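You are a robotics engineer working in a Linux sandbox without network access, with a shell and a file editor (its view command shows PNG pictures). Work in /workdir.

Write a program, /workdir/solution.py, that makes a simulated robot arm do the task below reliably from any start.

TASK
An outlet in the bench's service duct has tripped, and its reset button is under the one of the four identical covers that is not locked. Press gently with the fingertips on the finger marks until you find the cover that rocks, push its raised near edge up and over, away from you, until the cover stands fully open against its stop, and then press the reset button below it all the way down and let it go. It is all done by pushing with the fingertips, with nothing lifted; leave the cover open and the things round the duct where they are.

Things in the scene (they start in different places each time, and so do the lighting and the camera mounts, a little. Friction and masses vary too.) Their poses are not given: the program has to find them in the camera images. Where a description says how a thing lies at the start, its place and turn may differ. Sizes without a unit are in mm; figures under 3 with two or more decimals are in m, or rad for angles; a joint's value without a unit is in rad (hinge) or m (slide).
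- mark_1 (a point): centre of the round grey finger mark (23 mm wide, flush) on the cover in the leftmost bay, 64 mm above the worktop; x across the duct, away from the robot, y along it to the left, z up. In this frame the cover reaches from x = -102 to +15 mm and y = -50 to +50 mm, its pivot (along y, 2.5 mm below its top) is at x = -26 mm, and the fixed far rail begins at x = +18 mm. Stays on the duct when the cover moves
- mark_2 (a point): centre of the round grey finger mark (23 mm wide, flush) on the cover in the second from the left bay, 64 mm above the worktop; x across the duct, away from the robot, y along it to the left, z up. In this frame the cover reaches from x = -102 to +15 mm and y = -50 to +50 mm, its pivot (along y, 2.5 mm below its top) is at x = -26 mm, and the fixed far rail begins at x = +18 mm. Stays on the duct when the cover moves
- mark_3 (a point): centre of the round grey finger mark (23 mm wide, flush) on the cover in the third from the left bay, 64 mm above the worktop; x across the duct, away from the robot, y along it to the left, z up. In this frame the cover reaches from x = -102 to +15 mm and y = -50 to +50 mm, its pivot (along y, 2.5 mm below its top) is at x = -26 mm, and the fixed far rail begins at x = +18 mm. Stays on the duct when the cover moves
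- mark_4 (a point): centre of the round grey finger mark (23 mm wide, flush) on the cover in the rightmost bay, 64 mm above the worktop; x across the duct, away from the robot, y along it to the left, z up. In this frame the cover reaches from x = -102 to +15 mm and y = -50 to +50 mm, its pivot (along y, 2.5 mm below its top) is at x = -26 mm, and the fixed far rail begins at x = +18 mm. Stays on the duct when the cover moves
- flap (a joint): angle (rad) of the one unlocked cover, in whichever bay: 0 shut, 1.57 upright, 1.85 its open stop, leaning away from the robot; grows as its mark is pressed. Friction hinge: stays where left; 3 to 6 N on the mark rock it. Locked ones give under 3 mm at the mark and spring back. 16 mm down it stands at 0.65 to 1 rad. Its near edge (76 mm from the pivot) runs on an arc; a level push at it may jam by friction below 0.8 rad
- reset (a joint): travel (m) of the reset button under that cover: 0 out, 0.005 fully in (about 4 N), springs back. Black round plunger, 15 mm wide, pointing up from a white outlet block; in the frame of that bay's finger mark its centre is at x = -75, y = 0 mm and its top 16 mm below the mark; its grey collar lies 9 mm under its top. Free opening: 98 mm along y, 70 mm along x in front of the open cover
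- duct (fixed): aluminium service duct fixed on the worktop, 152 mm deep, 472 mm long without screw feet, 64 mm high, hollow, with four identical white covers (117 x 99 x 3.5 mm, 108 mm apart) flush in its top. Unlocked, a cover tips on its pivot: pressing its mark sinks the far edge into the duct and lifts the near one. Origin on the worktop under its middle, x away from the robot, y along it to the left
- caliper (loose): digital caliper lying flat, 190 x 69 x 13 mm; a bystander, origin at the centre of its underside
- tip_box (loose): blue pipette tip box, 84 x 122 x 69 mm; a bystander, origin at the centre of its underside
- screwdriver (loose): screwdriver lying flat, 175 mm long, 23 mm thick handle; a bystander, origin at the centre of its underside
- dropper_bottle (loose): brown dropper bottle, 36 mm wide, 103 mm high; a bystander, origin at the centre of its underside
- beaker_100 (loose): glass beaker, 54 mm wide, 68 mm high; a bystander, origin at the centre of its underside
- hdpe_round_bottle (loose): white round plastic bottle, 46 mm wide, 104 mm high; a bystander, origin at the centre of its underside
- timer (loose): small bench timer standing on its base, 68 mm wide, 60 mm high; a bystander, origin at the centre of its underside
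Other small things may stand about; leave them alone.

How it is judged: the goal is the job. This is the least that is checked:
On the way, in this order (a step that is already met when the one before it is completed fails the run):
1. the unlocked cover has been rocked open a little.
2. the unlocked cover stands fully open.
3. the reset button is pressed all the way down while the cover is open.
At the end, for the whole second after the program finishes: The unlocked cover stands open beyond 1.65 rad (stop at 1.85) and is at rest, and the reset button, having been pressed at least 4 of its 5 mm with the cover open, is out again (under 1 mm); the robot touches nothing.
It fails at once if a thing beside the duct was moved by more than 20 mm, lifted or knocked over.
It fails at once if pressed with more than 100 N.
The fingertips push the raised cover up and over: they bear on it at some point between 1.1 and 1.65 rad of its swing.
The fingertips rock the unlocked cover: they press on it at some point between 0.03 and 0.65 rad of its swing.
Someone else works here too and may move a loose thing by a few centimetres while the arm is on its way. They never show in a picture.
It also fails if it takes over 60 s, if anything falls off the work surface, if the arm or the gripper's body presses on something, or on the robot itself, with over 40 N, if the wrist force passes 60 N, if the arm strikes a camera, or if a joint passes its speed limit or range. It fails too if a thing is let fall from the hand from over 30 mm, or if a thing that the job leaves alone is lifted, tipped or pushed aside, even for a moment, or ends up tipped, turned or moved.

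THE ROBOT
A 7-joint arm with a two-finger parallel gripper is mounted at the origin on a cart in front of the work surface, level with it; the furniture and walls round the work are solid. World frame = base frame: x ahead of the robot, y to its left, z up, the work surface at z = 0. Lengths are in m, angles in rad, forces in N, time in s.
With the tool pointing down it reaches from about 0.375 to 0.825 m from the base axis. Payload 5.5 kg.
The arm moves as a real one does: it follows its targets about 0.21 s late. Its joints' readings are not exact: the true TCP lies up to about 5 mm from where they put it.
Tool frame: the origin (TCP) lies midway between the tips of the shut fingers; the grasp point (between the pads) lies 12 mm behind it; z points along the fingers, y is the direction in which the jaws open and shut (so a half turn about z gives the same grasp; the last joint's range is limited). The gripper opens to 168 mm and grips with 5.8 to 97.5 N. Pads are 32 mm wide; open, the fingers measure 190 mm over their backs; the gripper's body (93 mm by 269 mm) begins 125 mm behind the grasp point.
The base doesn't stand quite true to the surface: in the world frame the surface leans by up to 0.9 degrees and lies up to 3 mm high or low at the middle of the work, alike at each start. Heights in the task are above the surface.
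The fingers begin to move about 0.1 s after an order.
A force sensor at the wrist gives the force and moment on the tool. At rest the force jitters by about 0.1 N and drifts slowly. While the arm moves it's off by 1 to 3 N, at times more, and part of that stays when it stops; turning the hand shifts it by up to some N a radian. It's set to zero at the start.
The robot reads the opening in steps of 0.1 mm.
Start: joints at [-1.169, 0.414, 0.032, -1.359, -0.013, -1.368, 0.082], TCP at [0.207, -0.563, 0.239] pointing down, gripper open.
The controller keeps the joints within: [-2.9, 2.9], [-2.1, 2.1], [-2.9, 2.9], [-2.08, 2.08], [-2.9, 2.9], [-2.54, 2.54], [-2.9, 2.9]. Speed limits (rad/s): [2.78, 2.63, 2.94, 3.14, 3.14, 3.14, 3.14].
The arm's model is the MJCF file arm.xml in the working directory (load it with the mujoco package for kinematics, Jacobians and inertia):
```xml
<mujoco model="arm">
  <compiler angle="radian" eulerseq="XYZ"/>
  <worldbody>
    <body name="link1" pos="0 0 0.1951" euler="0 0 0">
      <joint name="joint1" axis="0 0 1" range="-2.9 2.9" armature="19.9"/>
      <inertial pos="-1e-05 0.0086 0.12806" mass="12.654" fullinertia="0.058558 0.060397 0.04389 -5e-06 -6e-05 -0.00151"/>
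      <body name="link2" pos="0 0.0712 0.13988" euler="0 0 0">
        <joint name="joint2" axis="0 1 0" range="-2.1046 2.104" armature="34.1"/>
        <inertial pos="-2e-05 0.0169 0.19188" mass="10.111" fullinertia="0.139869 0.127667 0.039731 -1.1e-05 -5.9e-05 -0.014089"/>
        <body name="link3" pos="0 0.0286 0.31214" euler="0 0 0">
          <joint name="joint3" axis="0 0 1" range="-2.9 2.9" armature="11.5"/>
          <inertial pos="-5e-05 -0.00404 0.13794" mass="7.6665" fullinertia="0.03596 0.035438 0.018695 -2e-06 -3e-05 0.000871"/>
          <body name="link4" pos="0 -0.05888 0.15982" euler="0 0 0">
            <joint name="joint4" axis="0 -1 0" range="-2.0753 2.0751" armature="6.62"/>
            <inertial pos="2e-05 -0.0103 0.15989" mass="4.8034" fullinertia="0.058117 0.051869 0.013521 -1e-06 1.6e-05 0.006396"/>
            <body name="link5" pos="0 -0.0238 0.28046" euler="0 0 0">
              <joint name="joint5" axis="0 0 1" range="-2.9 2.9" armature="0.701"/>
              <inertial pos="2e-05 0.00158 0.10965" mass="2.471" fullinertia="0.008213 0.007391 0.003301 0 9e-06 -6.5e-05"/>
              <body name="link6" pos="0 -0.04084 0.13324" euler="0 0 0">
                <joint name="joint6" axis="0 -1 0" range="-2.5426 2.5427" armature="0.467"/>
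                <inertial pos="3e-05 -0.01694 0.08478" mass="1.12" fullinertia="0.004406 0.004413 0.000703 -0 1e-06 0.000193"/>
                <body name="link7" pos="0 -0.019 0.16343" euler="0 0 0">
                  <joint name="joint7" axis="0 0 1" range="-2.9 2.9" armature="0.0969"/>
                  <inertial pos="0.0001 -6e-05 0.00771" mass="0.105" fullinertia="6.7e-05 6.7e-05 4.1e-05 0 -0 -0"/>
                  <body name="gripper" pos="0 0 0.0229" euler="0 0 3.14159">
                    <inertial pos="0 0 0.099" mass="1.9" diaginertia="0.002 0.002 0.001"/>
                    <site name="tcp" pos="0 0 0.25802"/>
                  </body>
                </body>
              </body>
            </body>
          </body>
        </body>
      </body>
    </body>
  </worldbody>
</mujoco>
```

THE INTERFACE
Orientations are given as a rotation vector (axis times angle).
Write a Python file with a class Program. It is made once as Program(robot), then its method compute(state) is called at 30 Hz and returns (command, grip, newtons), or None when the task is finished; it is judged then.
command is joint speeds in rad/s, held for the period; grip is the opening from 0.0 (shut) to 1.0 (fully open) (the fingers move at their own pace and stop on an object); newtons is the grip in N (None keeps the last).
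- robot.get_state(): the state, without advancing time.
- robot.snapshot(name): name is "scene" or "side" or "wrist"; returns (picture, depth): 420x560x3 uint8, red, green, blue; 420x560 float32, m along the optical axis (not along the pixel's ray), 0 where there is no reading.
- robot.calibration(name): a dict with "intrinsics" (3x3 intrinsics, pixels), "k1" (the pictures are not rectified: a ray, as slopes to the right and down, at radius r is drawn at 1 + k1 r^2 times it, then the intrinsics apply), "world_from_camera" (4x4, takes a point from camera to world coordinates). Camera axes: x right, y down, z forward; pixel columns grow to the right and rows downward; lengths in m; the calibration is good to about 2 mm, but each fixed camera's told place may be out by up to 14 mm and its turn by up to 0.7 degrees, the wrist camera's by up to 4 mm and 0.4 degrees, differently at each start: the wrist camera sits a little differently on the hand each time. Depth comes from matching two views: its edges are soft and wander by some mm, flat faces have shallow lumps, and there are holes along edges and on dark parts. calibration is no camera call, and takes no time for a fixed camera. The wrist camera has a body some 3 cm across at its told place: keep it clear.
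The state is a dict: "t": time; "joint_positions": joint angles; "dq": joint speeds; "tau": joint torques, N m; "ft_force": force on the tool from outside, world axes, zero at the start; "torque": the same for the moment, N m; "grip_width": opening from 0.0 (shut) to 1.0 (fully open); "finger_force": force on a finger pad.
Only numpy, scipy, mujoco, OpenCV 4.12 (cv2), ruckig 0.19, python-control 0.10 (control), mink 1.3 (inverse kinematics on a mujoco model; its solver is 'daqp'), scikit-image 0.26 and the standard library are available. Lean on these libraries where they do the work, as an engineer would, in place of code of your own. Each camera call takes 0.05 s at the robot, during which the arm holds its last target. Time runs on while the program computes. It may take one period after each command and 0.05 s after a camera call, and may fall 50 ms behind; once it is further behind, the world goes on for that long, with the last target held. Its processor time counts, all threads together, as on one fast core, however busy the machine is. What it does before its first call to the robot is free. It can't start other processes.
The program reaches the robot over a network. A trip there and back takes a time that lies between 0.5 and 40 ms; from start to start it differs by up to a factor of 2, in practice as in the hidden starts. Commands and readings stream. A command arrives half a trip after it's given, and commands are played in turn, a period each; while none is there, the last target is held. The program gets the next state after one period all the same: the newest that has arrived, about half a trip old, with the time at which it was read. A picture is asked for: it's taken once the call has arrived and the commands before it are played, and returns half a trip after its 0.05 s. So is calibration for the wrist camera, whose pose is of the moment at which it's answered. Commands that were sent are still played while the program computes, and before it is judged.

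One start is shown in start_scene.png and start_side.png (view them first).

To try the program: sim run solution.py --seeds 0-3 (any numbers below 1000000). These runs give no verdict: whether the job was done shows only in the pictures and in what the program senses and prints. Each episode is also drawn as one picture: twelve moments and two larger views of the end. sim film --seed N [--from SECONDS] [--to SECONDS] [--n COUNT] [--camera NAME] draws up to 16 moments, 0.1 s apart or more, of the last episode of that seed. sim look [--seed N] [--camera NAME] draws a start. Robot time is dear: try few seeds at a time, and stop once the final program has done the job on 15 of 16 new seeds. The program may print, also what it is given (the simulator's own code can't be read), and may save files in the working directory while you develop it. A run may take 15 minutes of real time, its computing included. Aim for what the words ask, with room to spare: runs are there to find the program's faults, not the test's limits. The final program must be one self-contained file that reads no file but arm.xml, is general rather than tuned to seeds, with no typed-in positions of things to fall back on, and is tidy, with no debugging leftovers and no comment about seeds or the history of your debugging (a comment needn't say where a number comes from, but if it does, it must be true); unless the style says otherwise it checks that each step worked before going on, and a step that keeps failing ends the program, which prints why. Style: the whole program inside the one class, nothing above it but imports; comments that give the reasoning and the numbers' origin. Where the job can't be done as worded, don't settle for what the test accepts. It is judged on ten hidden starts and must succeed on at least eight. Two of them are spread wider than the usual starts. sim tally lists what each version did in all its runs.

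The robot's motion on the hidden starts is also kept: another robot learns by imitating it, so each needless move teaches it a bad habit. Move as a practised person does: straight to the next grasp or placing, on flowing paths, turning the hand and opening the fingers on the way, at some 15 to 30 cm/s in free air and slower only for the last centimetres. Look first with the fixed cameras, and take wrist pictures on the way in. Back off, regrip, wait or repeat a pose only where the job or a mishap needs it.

View /workdir/start_scene.png

View /workdir/start_side.png

```bash
cd /workdir; ls -la; cat arm.xml; sim --help; sim run --help; sim look --help; sim film --help; nproc
```

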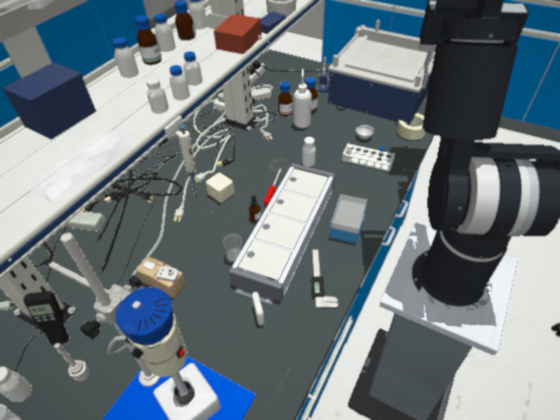

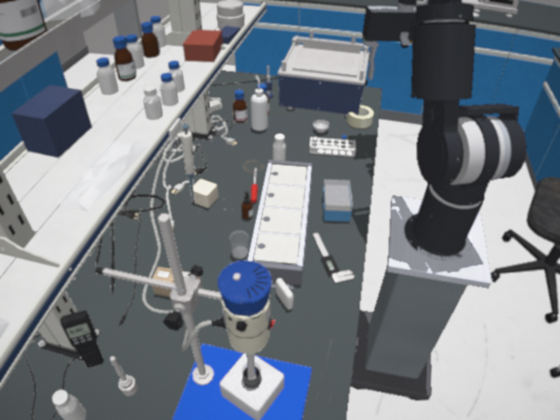

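```text
total 632
drwxr-xr-x  3 agent agent   4096 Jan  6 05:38 .
drwxr-xr-x 23 root  root    4096 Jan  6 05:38 ..
-rw-r--r--  1 agent agent   2422 Jan  1  1970 arm.xml
drwxr-xr-x  2 agent agent   4096 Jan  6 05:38 pics
-rw-r--r--  1 agent agent 322075 Jan  1  1970 start_scene.png
-rw-r--r--  1 agent agent 307094 Jan  1  1970 start_side.png
<mujoco model="arm">
  <compiler angle="radian" eulerseq="XYZ"/>
  <worldbody>
    <body name="link1" pos="0 0 0.1951" euler="0 0 0">
      <joint name="joint1" axis="0 0 1" range="-2.9 2.9" armature="19.9"/>
      <inertial pos="-1e-05 0.0086 0.12806" mass="12.654" fullinertia="0.058558 0.060397 0.04389 -5e-06 -6e-05 -0.00151"/>
      <body name="link2" pos="0 0.0712 0.13988" euler="0 0 0">
        <joint name="joint2" axis="0 1 0" range="-2.1046 2.104" armature="34.1"/>
        <inertial pos="-2e-05 0.0169 0.19188" mass="10.111" fullinertia="0.139869 0.127667 0.039731 -1.1e-05 -5.9e-05 -0.014089"/>
        <body name="link3" pos="0 0.0286 0.31214" euler="0 0 0">
          <joint name="joint3" axis="0 0 1" range="-2.9 2.9" armature="11.5"/>
          <inertial pos="-5e-05 -0.00404 0.13794" mass="7.6665" fullinertia="0.03596 0.035438 0.018695 -2e-06 -3e-05 0.000871"/>
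          <body name="link4" pos="0 -0.05888 0.15982" euler="0 0 0">
            <joint name="joint4" axis="0 -1 0" range="-2.0753 2.0751" armature="6.62"/>
            <inertial pos="2e-05 -0.0103 0.15989" mass="4.8034" fullinertia="0.058117 0.051869 0.013521 -1e-06 1.6e-05 0.006396"/>
            <body name="link5" pos="0 -0.0238 0.28046" euler="0 0 0">
              <joint name="joint5" axis="0 0 1" range="-2.9 2.9" armature="0.701"/>
              <inertial pos="2e-05 0.00158 0.10965" mass="2.471" fullinertia="0.008213 0.007391 0.003301 0 9e-06 -6.5e-05"/>
              <body name="link6" pos="0 -0.04084 0.13324" euler="0 0 0">
                <joint name="joint6" axis="0 -1 0" range="-2.5426 2.5427" armature="0.467"/>
                <inertial pos="3e-05 -0.01694 0.08478" mass="1.12" fullinertia="0.004406 0.004413 0.000703 -0 1e-06 0.000193"/>
                <body name="link7" pos="0 -0.019 0.16343" euler="0 0 0">
                  <joint name="joint7" axis="0 0 1" range="-2.9 2.9" armature="0.0969"/>
                  <inertial pos="0.0001 -6e-05 0.00771" mass="0.105" fullinertia="6.7e-05 6.7e-05 4.1e-05 0 -0 -0"/>
                  <body name="gripper" pos="0 0 0.0229" euler="0 0 3.14159">
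                    <inertial pos="0 0 0.099" mass="1.9" diaginertia="0.002 0.002 0.001"/>
                    <site name="tcp" pos="0 0 0.25802"/>
                  </body>
                </body>
              </body>
            </body>
          </body>
        </body>
      </body>
    </body>
  </worldbody>
</mujoco>usage: sim [-h] {run,look,film,tally} ...

positional arguments:
  {run,look,film,tally}

options:
  -h, --help            show this help message and exit
usage: sim run [-h] [--seeds SEEDS] [--film] program

positional arguments:
  program

options:
  -h, --help     show this help message and exit
  --seeds SEEDS
  --film
usage: sim look [-h] [--seed SEED] [--camera CAMERA]

options:
  -h, --help       show this help message and exit
  --seed SEED
  --camera CAMERA
usage: sim film [-h] [--seed SEED] [--from START] [--to STOP] [--n N]
                [--camera CAMERA]

options:
  -h, --help       show this help message and exit
  --seed SEED
  --from START
  --to STOP
  --n N
  --camera CAMERA
4
```

```bash
cd /workdir; mkdir -p dev; cat > dev/grab.py <<'E'
import numpy as np, pickle, time, os
class Program:
    def __init__(s, robot):
        s.r=robot
        d={}
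        for n in ("scene","side","wrist"):
            d[n]=(*robot.snapshot(n), robot.calibration(n))
        d['state']=robot.get_state()
        k=0
        while os.path.exists(f'dev/g{k}.pkl'): k+=1
        pickle.dump(d,open(f'dev/g{k}.pkl','wb'))
        np.set_printoptions(precision=4,suppress=True)
        if k==0:
          for n in ("scene","side","wrist"): print(n,d[n][2])
          print(d['state'])
    def compute(s,st): return None
E
sim run dev/grab.py --seeds 0-3; ls dev pics; sim look --seed 1 --camera wrist
```

```text
seed 0: ran (1.48 s)
  peaks (forces smoothed over 0.04 s; joint_speed as a share of its limit): {'wrist_N': 0.09, 'joint_speed': 0.0}
seed 1: ran (1.48 s)
  peaks (forces smoothed over 0.04 s; joint_speed as a share of its limit): {'wrist_N': 0.09, 'joint_speed': 0.0}
seed 2: ran (1.48 s)
  peaks (forces smoothed over 0.04 s; joint_speed as a share of its limit): {'wrist_N': 0.09, 'joint_speed': 0.0}
  printed:
    scene {'intrinsics': array([[435.1138,   0.    , 287.6424],
           [  0.    , 435.1138, 211.8037],
           [  0.    ,   0.    ,   1.    ]]), 'k1': 0.04399410931785437, 'world_from_camera': array([[-0.874 , -0.3648,  0.3209,  0.072 ],
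           [-0.4858,  0.6678, -0.5639,  0.7725],
           [-0.0086, -0.6488, -0.7609,  1.0321],
           [ 0.    ,  0.    ,  0.    ,  1.    ]])}
    side {'intrinsics': array([[433.927 ,   0.    , 276.783 ],
           [  0.    , 433.927 , 208.3396],
           [  0.    ,   0.    ,   1.    ]]), 'k1': -0.12201842908928869, 'world_from_camera': array([[-0.9755, -0.1314,  0.1762,  0.2909],
           [-0.2181,  0.6774, -0.7025,  0.9918],
           [-0.0271, -0.7238, -0.6895,  0.9782],
           [ 0.    ,  0.    ,  0.    ,  1.    ]])}
    wrist {'intrinsics': array([[294.9559,   0.    , 278.4783],
           [  0.    , 294.9559, 207.4561],
           [  0.    ,   0.    ,   1.    ]]), 'k1': -0.020738117086513727, 'world_from_camera': array([[-0.938 , -0.3395, -0.0695,  0.2545],
           [-0.3465,  0.9183,  0.1916, -0.6218],
           [-0.0012,  0.2038, -0.979 ,  0.4749],
           [ 0.    ,  0.    ,  0.    ,  1.    ]])}
    {'t': 0.1833, 'joint_positions': array([-1.1685,  0.4146,  0.0321, -1.3597, -0.0131, -1.3684,  0.0815]), 'dq': array([0.0005, 0.0002, 0.0016, 0.0034, 0.0013, 0.0022, 0.0009]), 'tau': array([ -0.621 , -91.4808,  -3.7379,  29.2079,  -2.326 ,   0.092 ,
             0.0006]), 'ft_force': array([-0.0692, -0.1114,  0.0943]), 'torque': array([ 0.0024, -0.0017,  0.0052]), 'finger_force': 0.0, 'grip_width': 0.9997614503816793}
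seed 3: ran (1.48 s)
  peaks (forces smoothed over 0.04 s; joint_speed as a share of its limit): {'wrist_N': 0.09, 'joint_speed': 0.0}
4 run
dev:
g0.pkl
g1.pkl
g2.pkl
g3.pkl
grab.py

pics:
picture: /workdir/pics/look_1.png
```

```bash
cd /workdir; cat > dev/hm.py <<'E'
import numpy as np, pickle, cv2,sys
def cloud(img,dep,cal):
    K=cal['intrinsics'];k1=cal['k1'];T=cal['world_from_camera']
    v,u=np.mgrid[:420,:560]
    d=np.stack([(u-K[0,2])/K[0,0],(v-K[1,2])/K[1,1]],-1); r=d.copy()
    for _ in range(8): r=d/(1+k1*(r**2).sum(-1,keepdims=True))
    P=np.concatenate([r,np.ones((420,560,1))],-1)*dep[...,None]
    return P@T[:3,:3].T+T[:3,3]
def ortho(img,cal,z,x0=.25,x1=.95,y0=-.5,y1=.5,res=.002):
    X,Y=np.meshgrid(np.arange(x1,x0,-res),np.arange(y1,y0,-res),indexing='ij')
    P=np.stack([X,Y,np.full_like(X,z)],-1);T=cal['world_from_camera'];K=cal['intrinsics']
    c=(P-T[:3,3])@T[:3,:3]; r=c[...,:2]/c[...,2:]; r=r*(1+cal['k1']*(r**2).sum(-1,keepdims=True))
    return cv2.remap(img,(r[...,0]*K[0,0]+K[0,2]).astype('f4'),(r[...,1]*K[1,1]+K[1,2]).astype('f4'),cv2.INTER_CUBIC)
if __name__=='__main__':
  rows=[]
  for k in range(4):
    d=pickle.load(open(f'dev/g{k}.pkl','rb'));row=[]
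    H=np.zeros((350,500),'f4')
    for n in('scene','side'):
        row.append(ortho(d[n][0],d[n][2],.064))
        P=cloud(*d[n])[d[n][1]>0]
        i=((.95-P[:,0])/.002).astype(int);j=((.5-P[:,1])/.002).astype(int);m=(i>=0)&(i<350)&(j>=0)&(j<500)
        np.maximum.at(H,(i[m],j[m]),P[m,2]+.02)
    row.append(cv2.applyColorMap(np.clip(H/.2*255,0,255).astype('u1'),cv2.COLORMAP_JET)[...,::-1])
    rows.append(np.hstack(row))
  cv2.imwrite('dev/o.png',np.vstack(rows)[...,::-1])
E
python dev/hm.py
```

View /workdir/dev/o.png

View /workdir/pics/look_1.png

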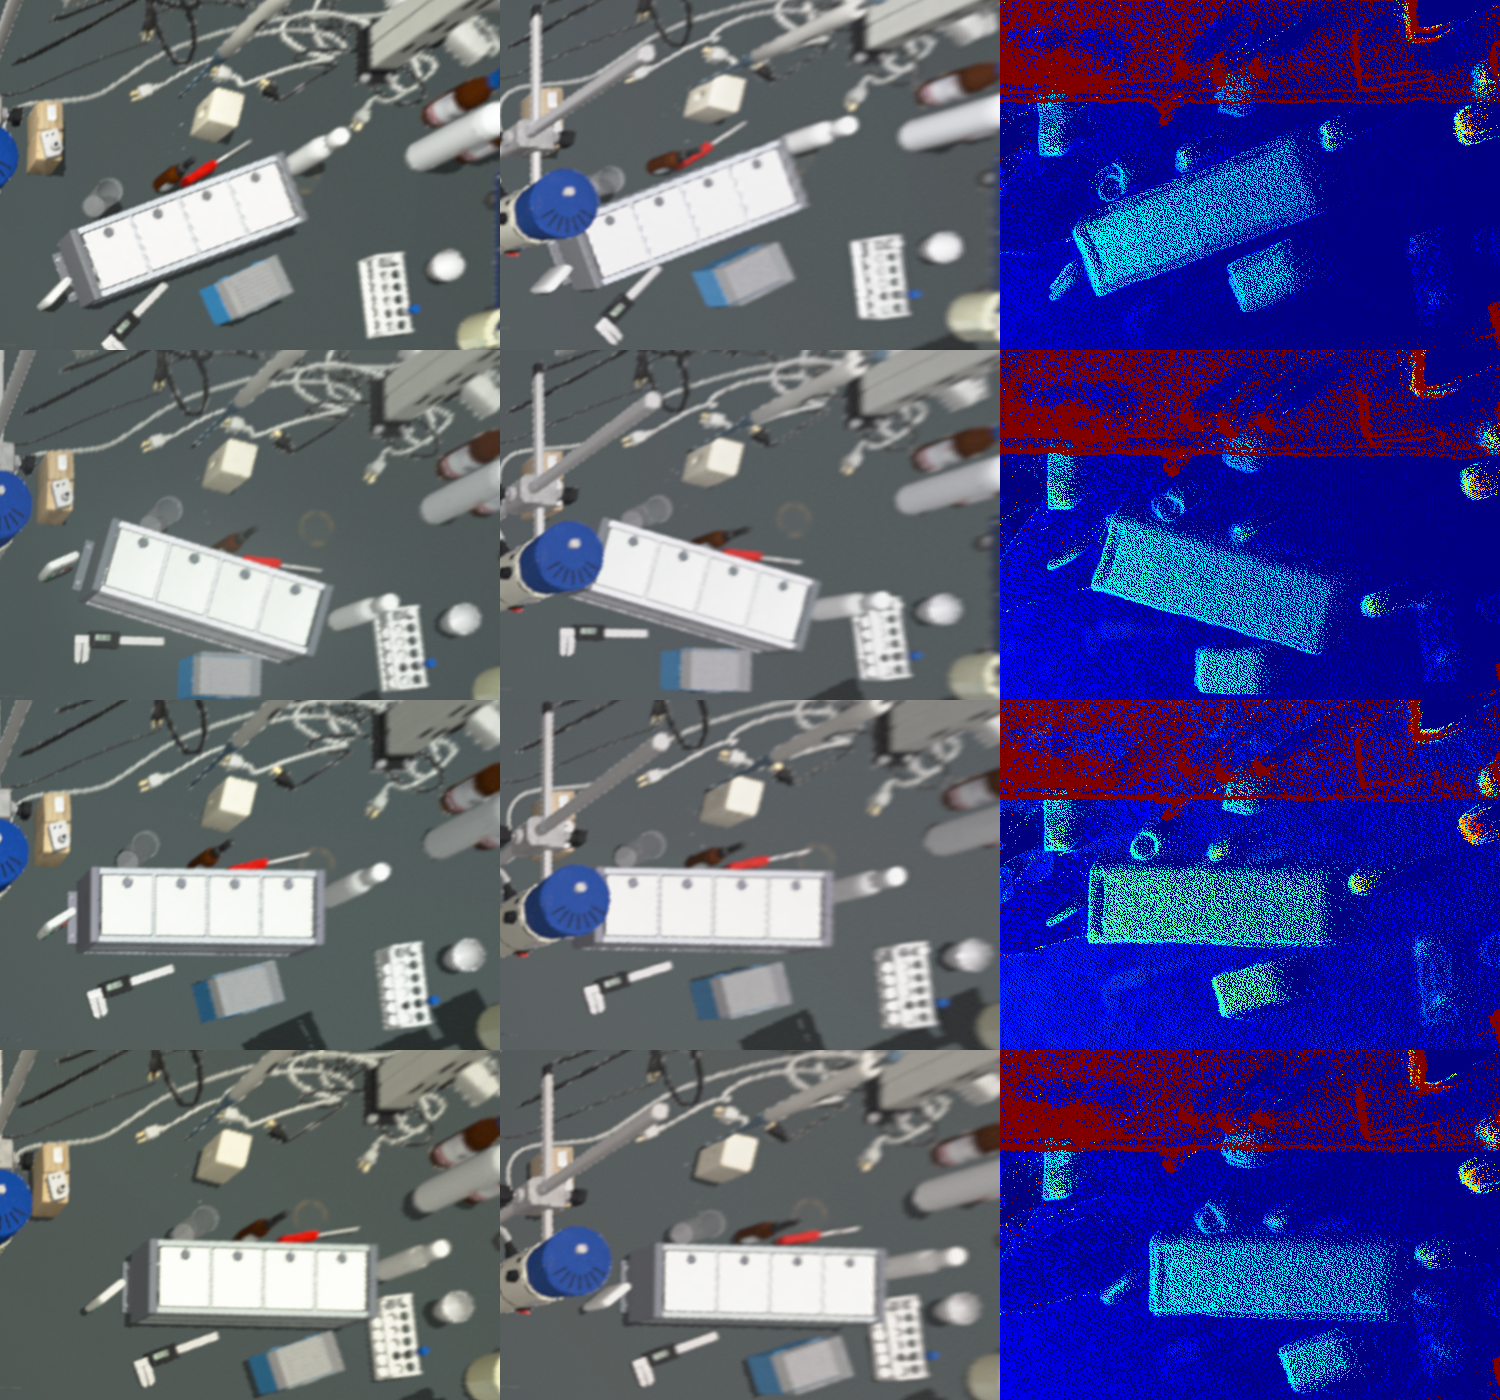

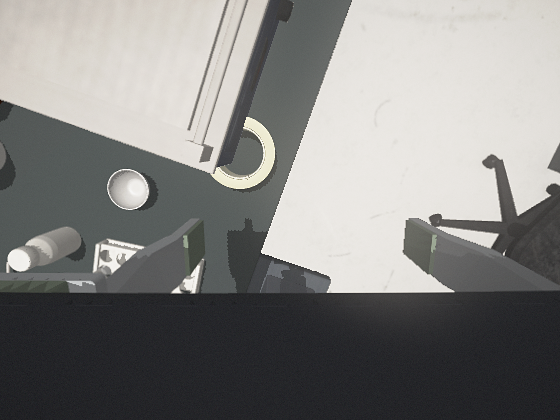

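```bash
cd /workdir; cat > dev/geo.py <<'E'
import sys; sys.path.insert(0,'dev')
from hm import *
import mujoco
np.set_printoptions(precision=4,suppress=True)
m=mujoco.MjModel.from_xml_path('arm.xml');D=mujoco.MjData(m)
for k in range(4):
    d=pickle.load(open(f'dev/g{k}.pkl','rb'))
    D.qpos[:]=d['state']['joint_positions'];mujoco.mj_kinematics(m,D)
    T=np.eye(4);T[:3,:3]=D.site_xmat[0].reshape(3,3);T[:3,3]=D.site_xpos[0]
    if k==0: print(T, D.xpos)
    print(np.linalg.inv(T)@d['wrist'][2]['world_from_camera'])
    print(d['scene'][2]['world_from_camera'][:3,3],d['side'][2]['world_from_camera'][:3,3])
def plot(P,a,b,lim,res,C):
    w=int((lim[1]-lim[0])/res);h=int((lim[3]-lim[2])/res);im=np.full((h,w,3),255,'u1')
    im[:]=(255,230,200)
    st=.1 if res>.001 else .01
    for x in np.arange(np.ceil(lim[0]/st)*st,lim[1],st): j=int((x-lim[0])/res);im[:,min(j,w-1)]=(200,180,160);cv2.putText(im,'%.2f'%x,(j,h-3),0,.3,(0,0,255))
    for x in np.arange(np.ceil(lim[2]/st)*st,lim[3],st): j=int((lim[3]-x)/res);im[min(j,h-1)]=(200,180,160);cv2.putText(im,'%.2f'%x,(0,j),0,.3,(0,0,255))
    j=((P[:,a]-lim[0])/res).astype(int);i=((lim[3]-P[:,b])/res).astype(int);mm=(i>=0)&(i<h)&(j>=0)&(j<w)
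    im[i[mm],j[mm]]=C[mm][:,::-1]
    return im
P=np.vstack([cloud(*d[n])[d[n][1]>0] for n in('scene','side','wrist')]);C=np.vstack([d[n][0][d[n][1]>0] for n in('scene','side','wrist')])
mm=(abs(P[:,1])<.45)
a=plot(P[mm],0,2,(.1,1.2,-.1,1.1),.0016,C[mm]); mm=(P[:,0]>.15)&(P[:,0]<.72)
b=plot(P[mm],1,2,(-.9,.7,-.1,1.1),.0016,C[mm])
cv2.imwrite('dev/o.png',np.hstack([a,b]))
P=(cloud(*d['wrist'])[d['wrist'][1]>0]-T[:3,3])@T[:3,:3];C=d['wrist'][0][d['wrist'][1]>0]
cv2.imwrite('dev/o2.png',np.hstack([plot(P,1,2,(-.15,.15,-.2,.02),.0003,C),plot(P,0,2,(-.08,.08,-.2,.02),.0003,C)]))
E
python dev/geo.py
```

View /workdir/dev/o.png

View /workdir/dev/o2.png

```text
[[ 0.3456 -0.9384 -0.0003  0.2073]
 [-0.9384 -0.3456  0.0009 -0.5628]
 [-0.0009 -0.     -1.      0.238 ]
 [ 0.      0.      0.      1.    ]] [[ 0.      0.      0.    ]
 [ 0.      0.      0.1951]
 [ 0.0655  0.0279  0.335 ]
 [ 0.1411 -0.0766  0.6207]
 [ 0.1128 -0.1605  0.7662]
 [ 0.2068 -0.4196  0.7093]
 [ 0.2247 -0.5552  0.6824]
 [ 0.2074 -0.563   0.5189]
 [ 0.2074 -0.563   0.496 ]]
[[ 0.001  -0.9792 -0.2029  0.0715]
 [ 1.      0.0012 -0.0009 -0.0239]
 [ 0.0012 -0.2029  0.9792 -0.237 ]
 [ 0.      0.      0.      1.    ]]
[0.072  0.7725 1.0321] [0.2909 0.9918 0.9782]
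[[ 0.001  -0.9792 -0.2029  0.0715]
 [ 1.      0.0012 -0.0009 -0.0239]
 [ 0.0012 -0.2029  0.9792 -0.237 ]
 [ 0.      0.      0.      1.    ]]
[0.0793 0.7664 1.0314] [0.2658 0.9881 0.9575]
[[ 0.001  -0.9792 -0.203   0.0715]
 [ 1.      0.0012 -0.0009 -0.0239]
 [ 0.0012 -0.203   0.9792 -0.237 ]
 [ 0.      0.      0.      1.    ]]
[0.0842 0.7859 1.0372] [0.2653 0.9929 0.9764]
[[ 0.001  -0.9792 -0.2029  0.0715]
 [ 1.      0.0012 -0.001  -0.0239]
 [ 0.0012 -0.2029  0.9792 -0.237 ]
 [ 0.      0.      0.      1.    ]]
[0.0989 0.7871 1.0267] [0.2837 0.9918 0.9817]
```

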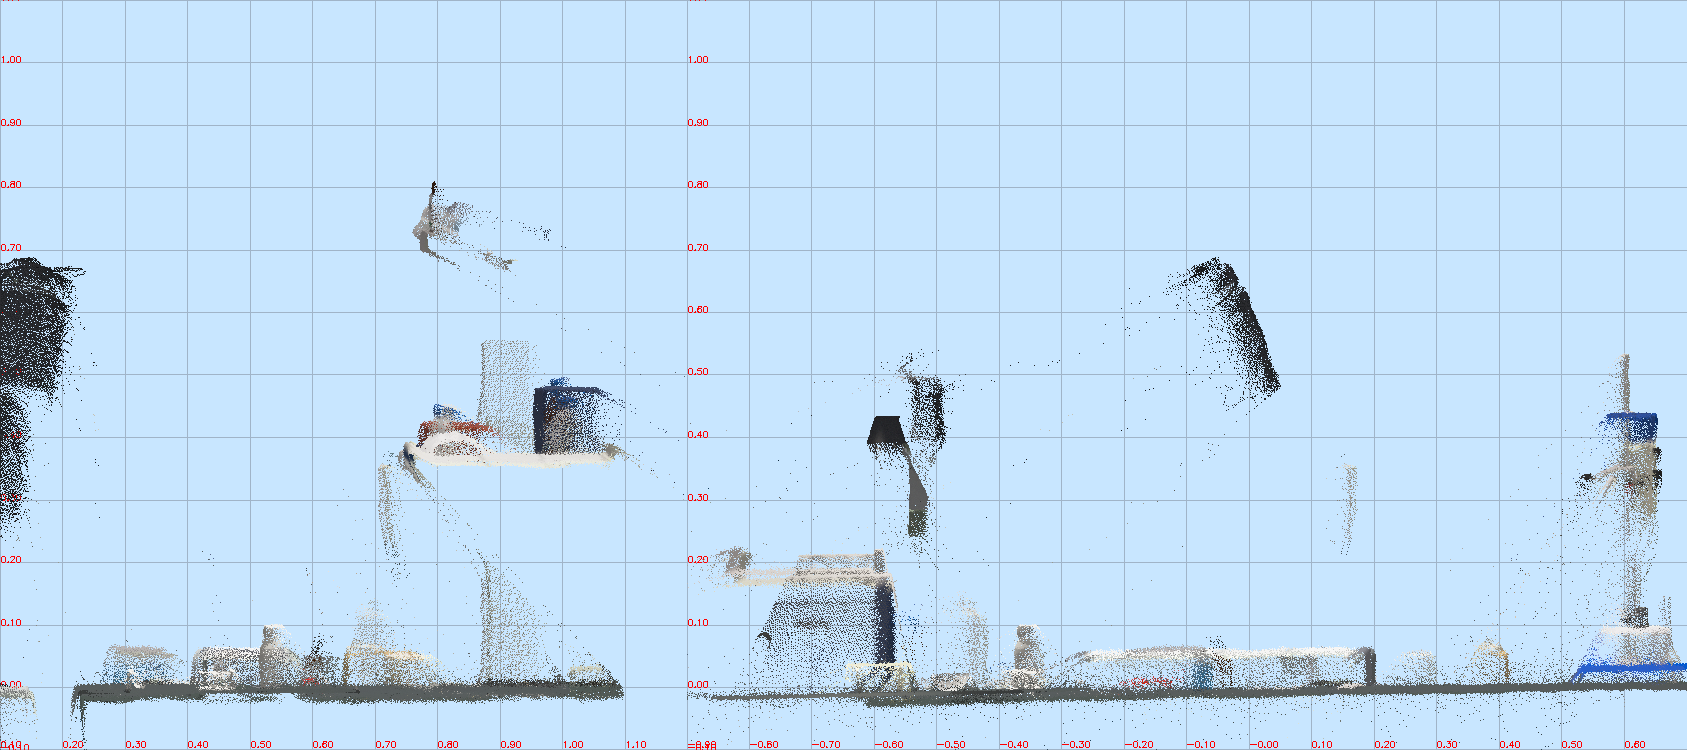

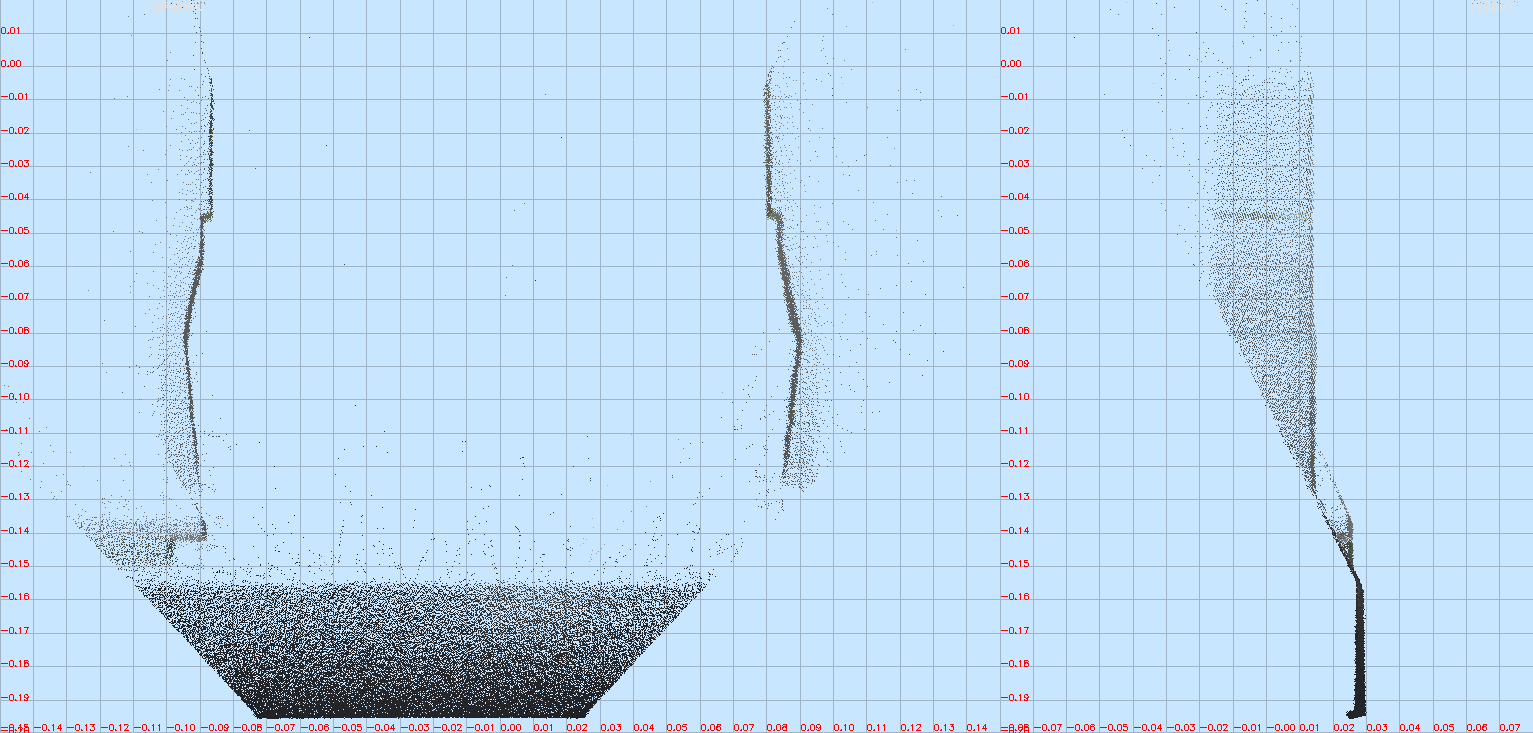

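```bash
cd /workdir; for s in $(seq 4 33); do sim look --seed $s --camera scene >/dev/null; done; ls pics | head -50; python - <<'E'
import sys; sys.path.insert(0,'dev')
from hm import *
d=pickle.load(open('dev/g2.pkl','rb'))
ims=[]
for s in range(4,34):
    im=cv2.imread(f'pics/look_{s}.png')
    o=ortho(im,d['scene'][2],.064,.25,.8,-.45,.45,.003)[:183,:300].copy()
    for x in(.4,.5,.6,.7): o[int((.8-x)/.003),::4]=(0,0,255)
    cv2.putText(o,str(s),(3,15),0,.5,(0,255,255))
    ims.append(o)
print(im.shape)
cv2.imwrite('dev/o.png',np.vstack([np.hstack(ims[i:i+5]) for i in range(0,30,5)]))
E
```

View /workdir/dev/o.png

```text
look_1.png
look_10.png
look_11.png
look_12.png
look_13.png
look_14.png
look_15.png
look_16.png
look_17.png
look_18.png
look_19.png
look_2.png
look_20.png
look_21.png
look_22.png
look_23.png
look_24.png
look_25.png
look_26.png
look_27.png
look_28.png
look_29.png
look_3.png
look_30.png
look_31.png
look_4.png
look_5.png
look_6.png
look_7.png
look_8.png
look_9.png
[ WARN:0@0.310] global loadsave.cpp:275 findDecoder imread_('pics/look_32.png'): can't open/read file: check file path/integrity
Traceback (most recent call last):
  File "<stdin>", line 8, in <module>
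ValueError: could not broadcast input array from shape (3,) into shape (75,)
```

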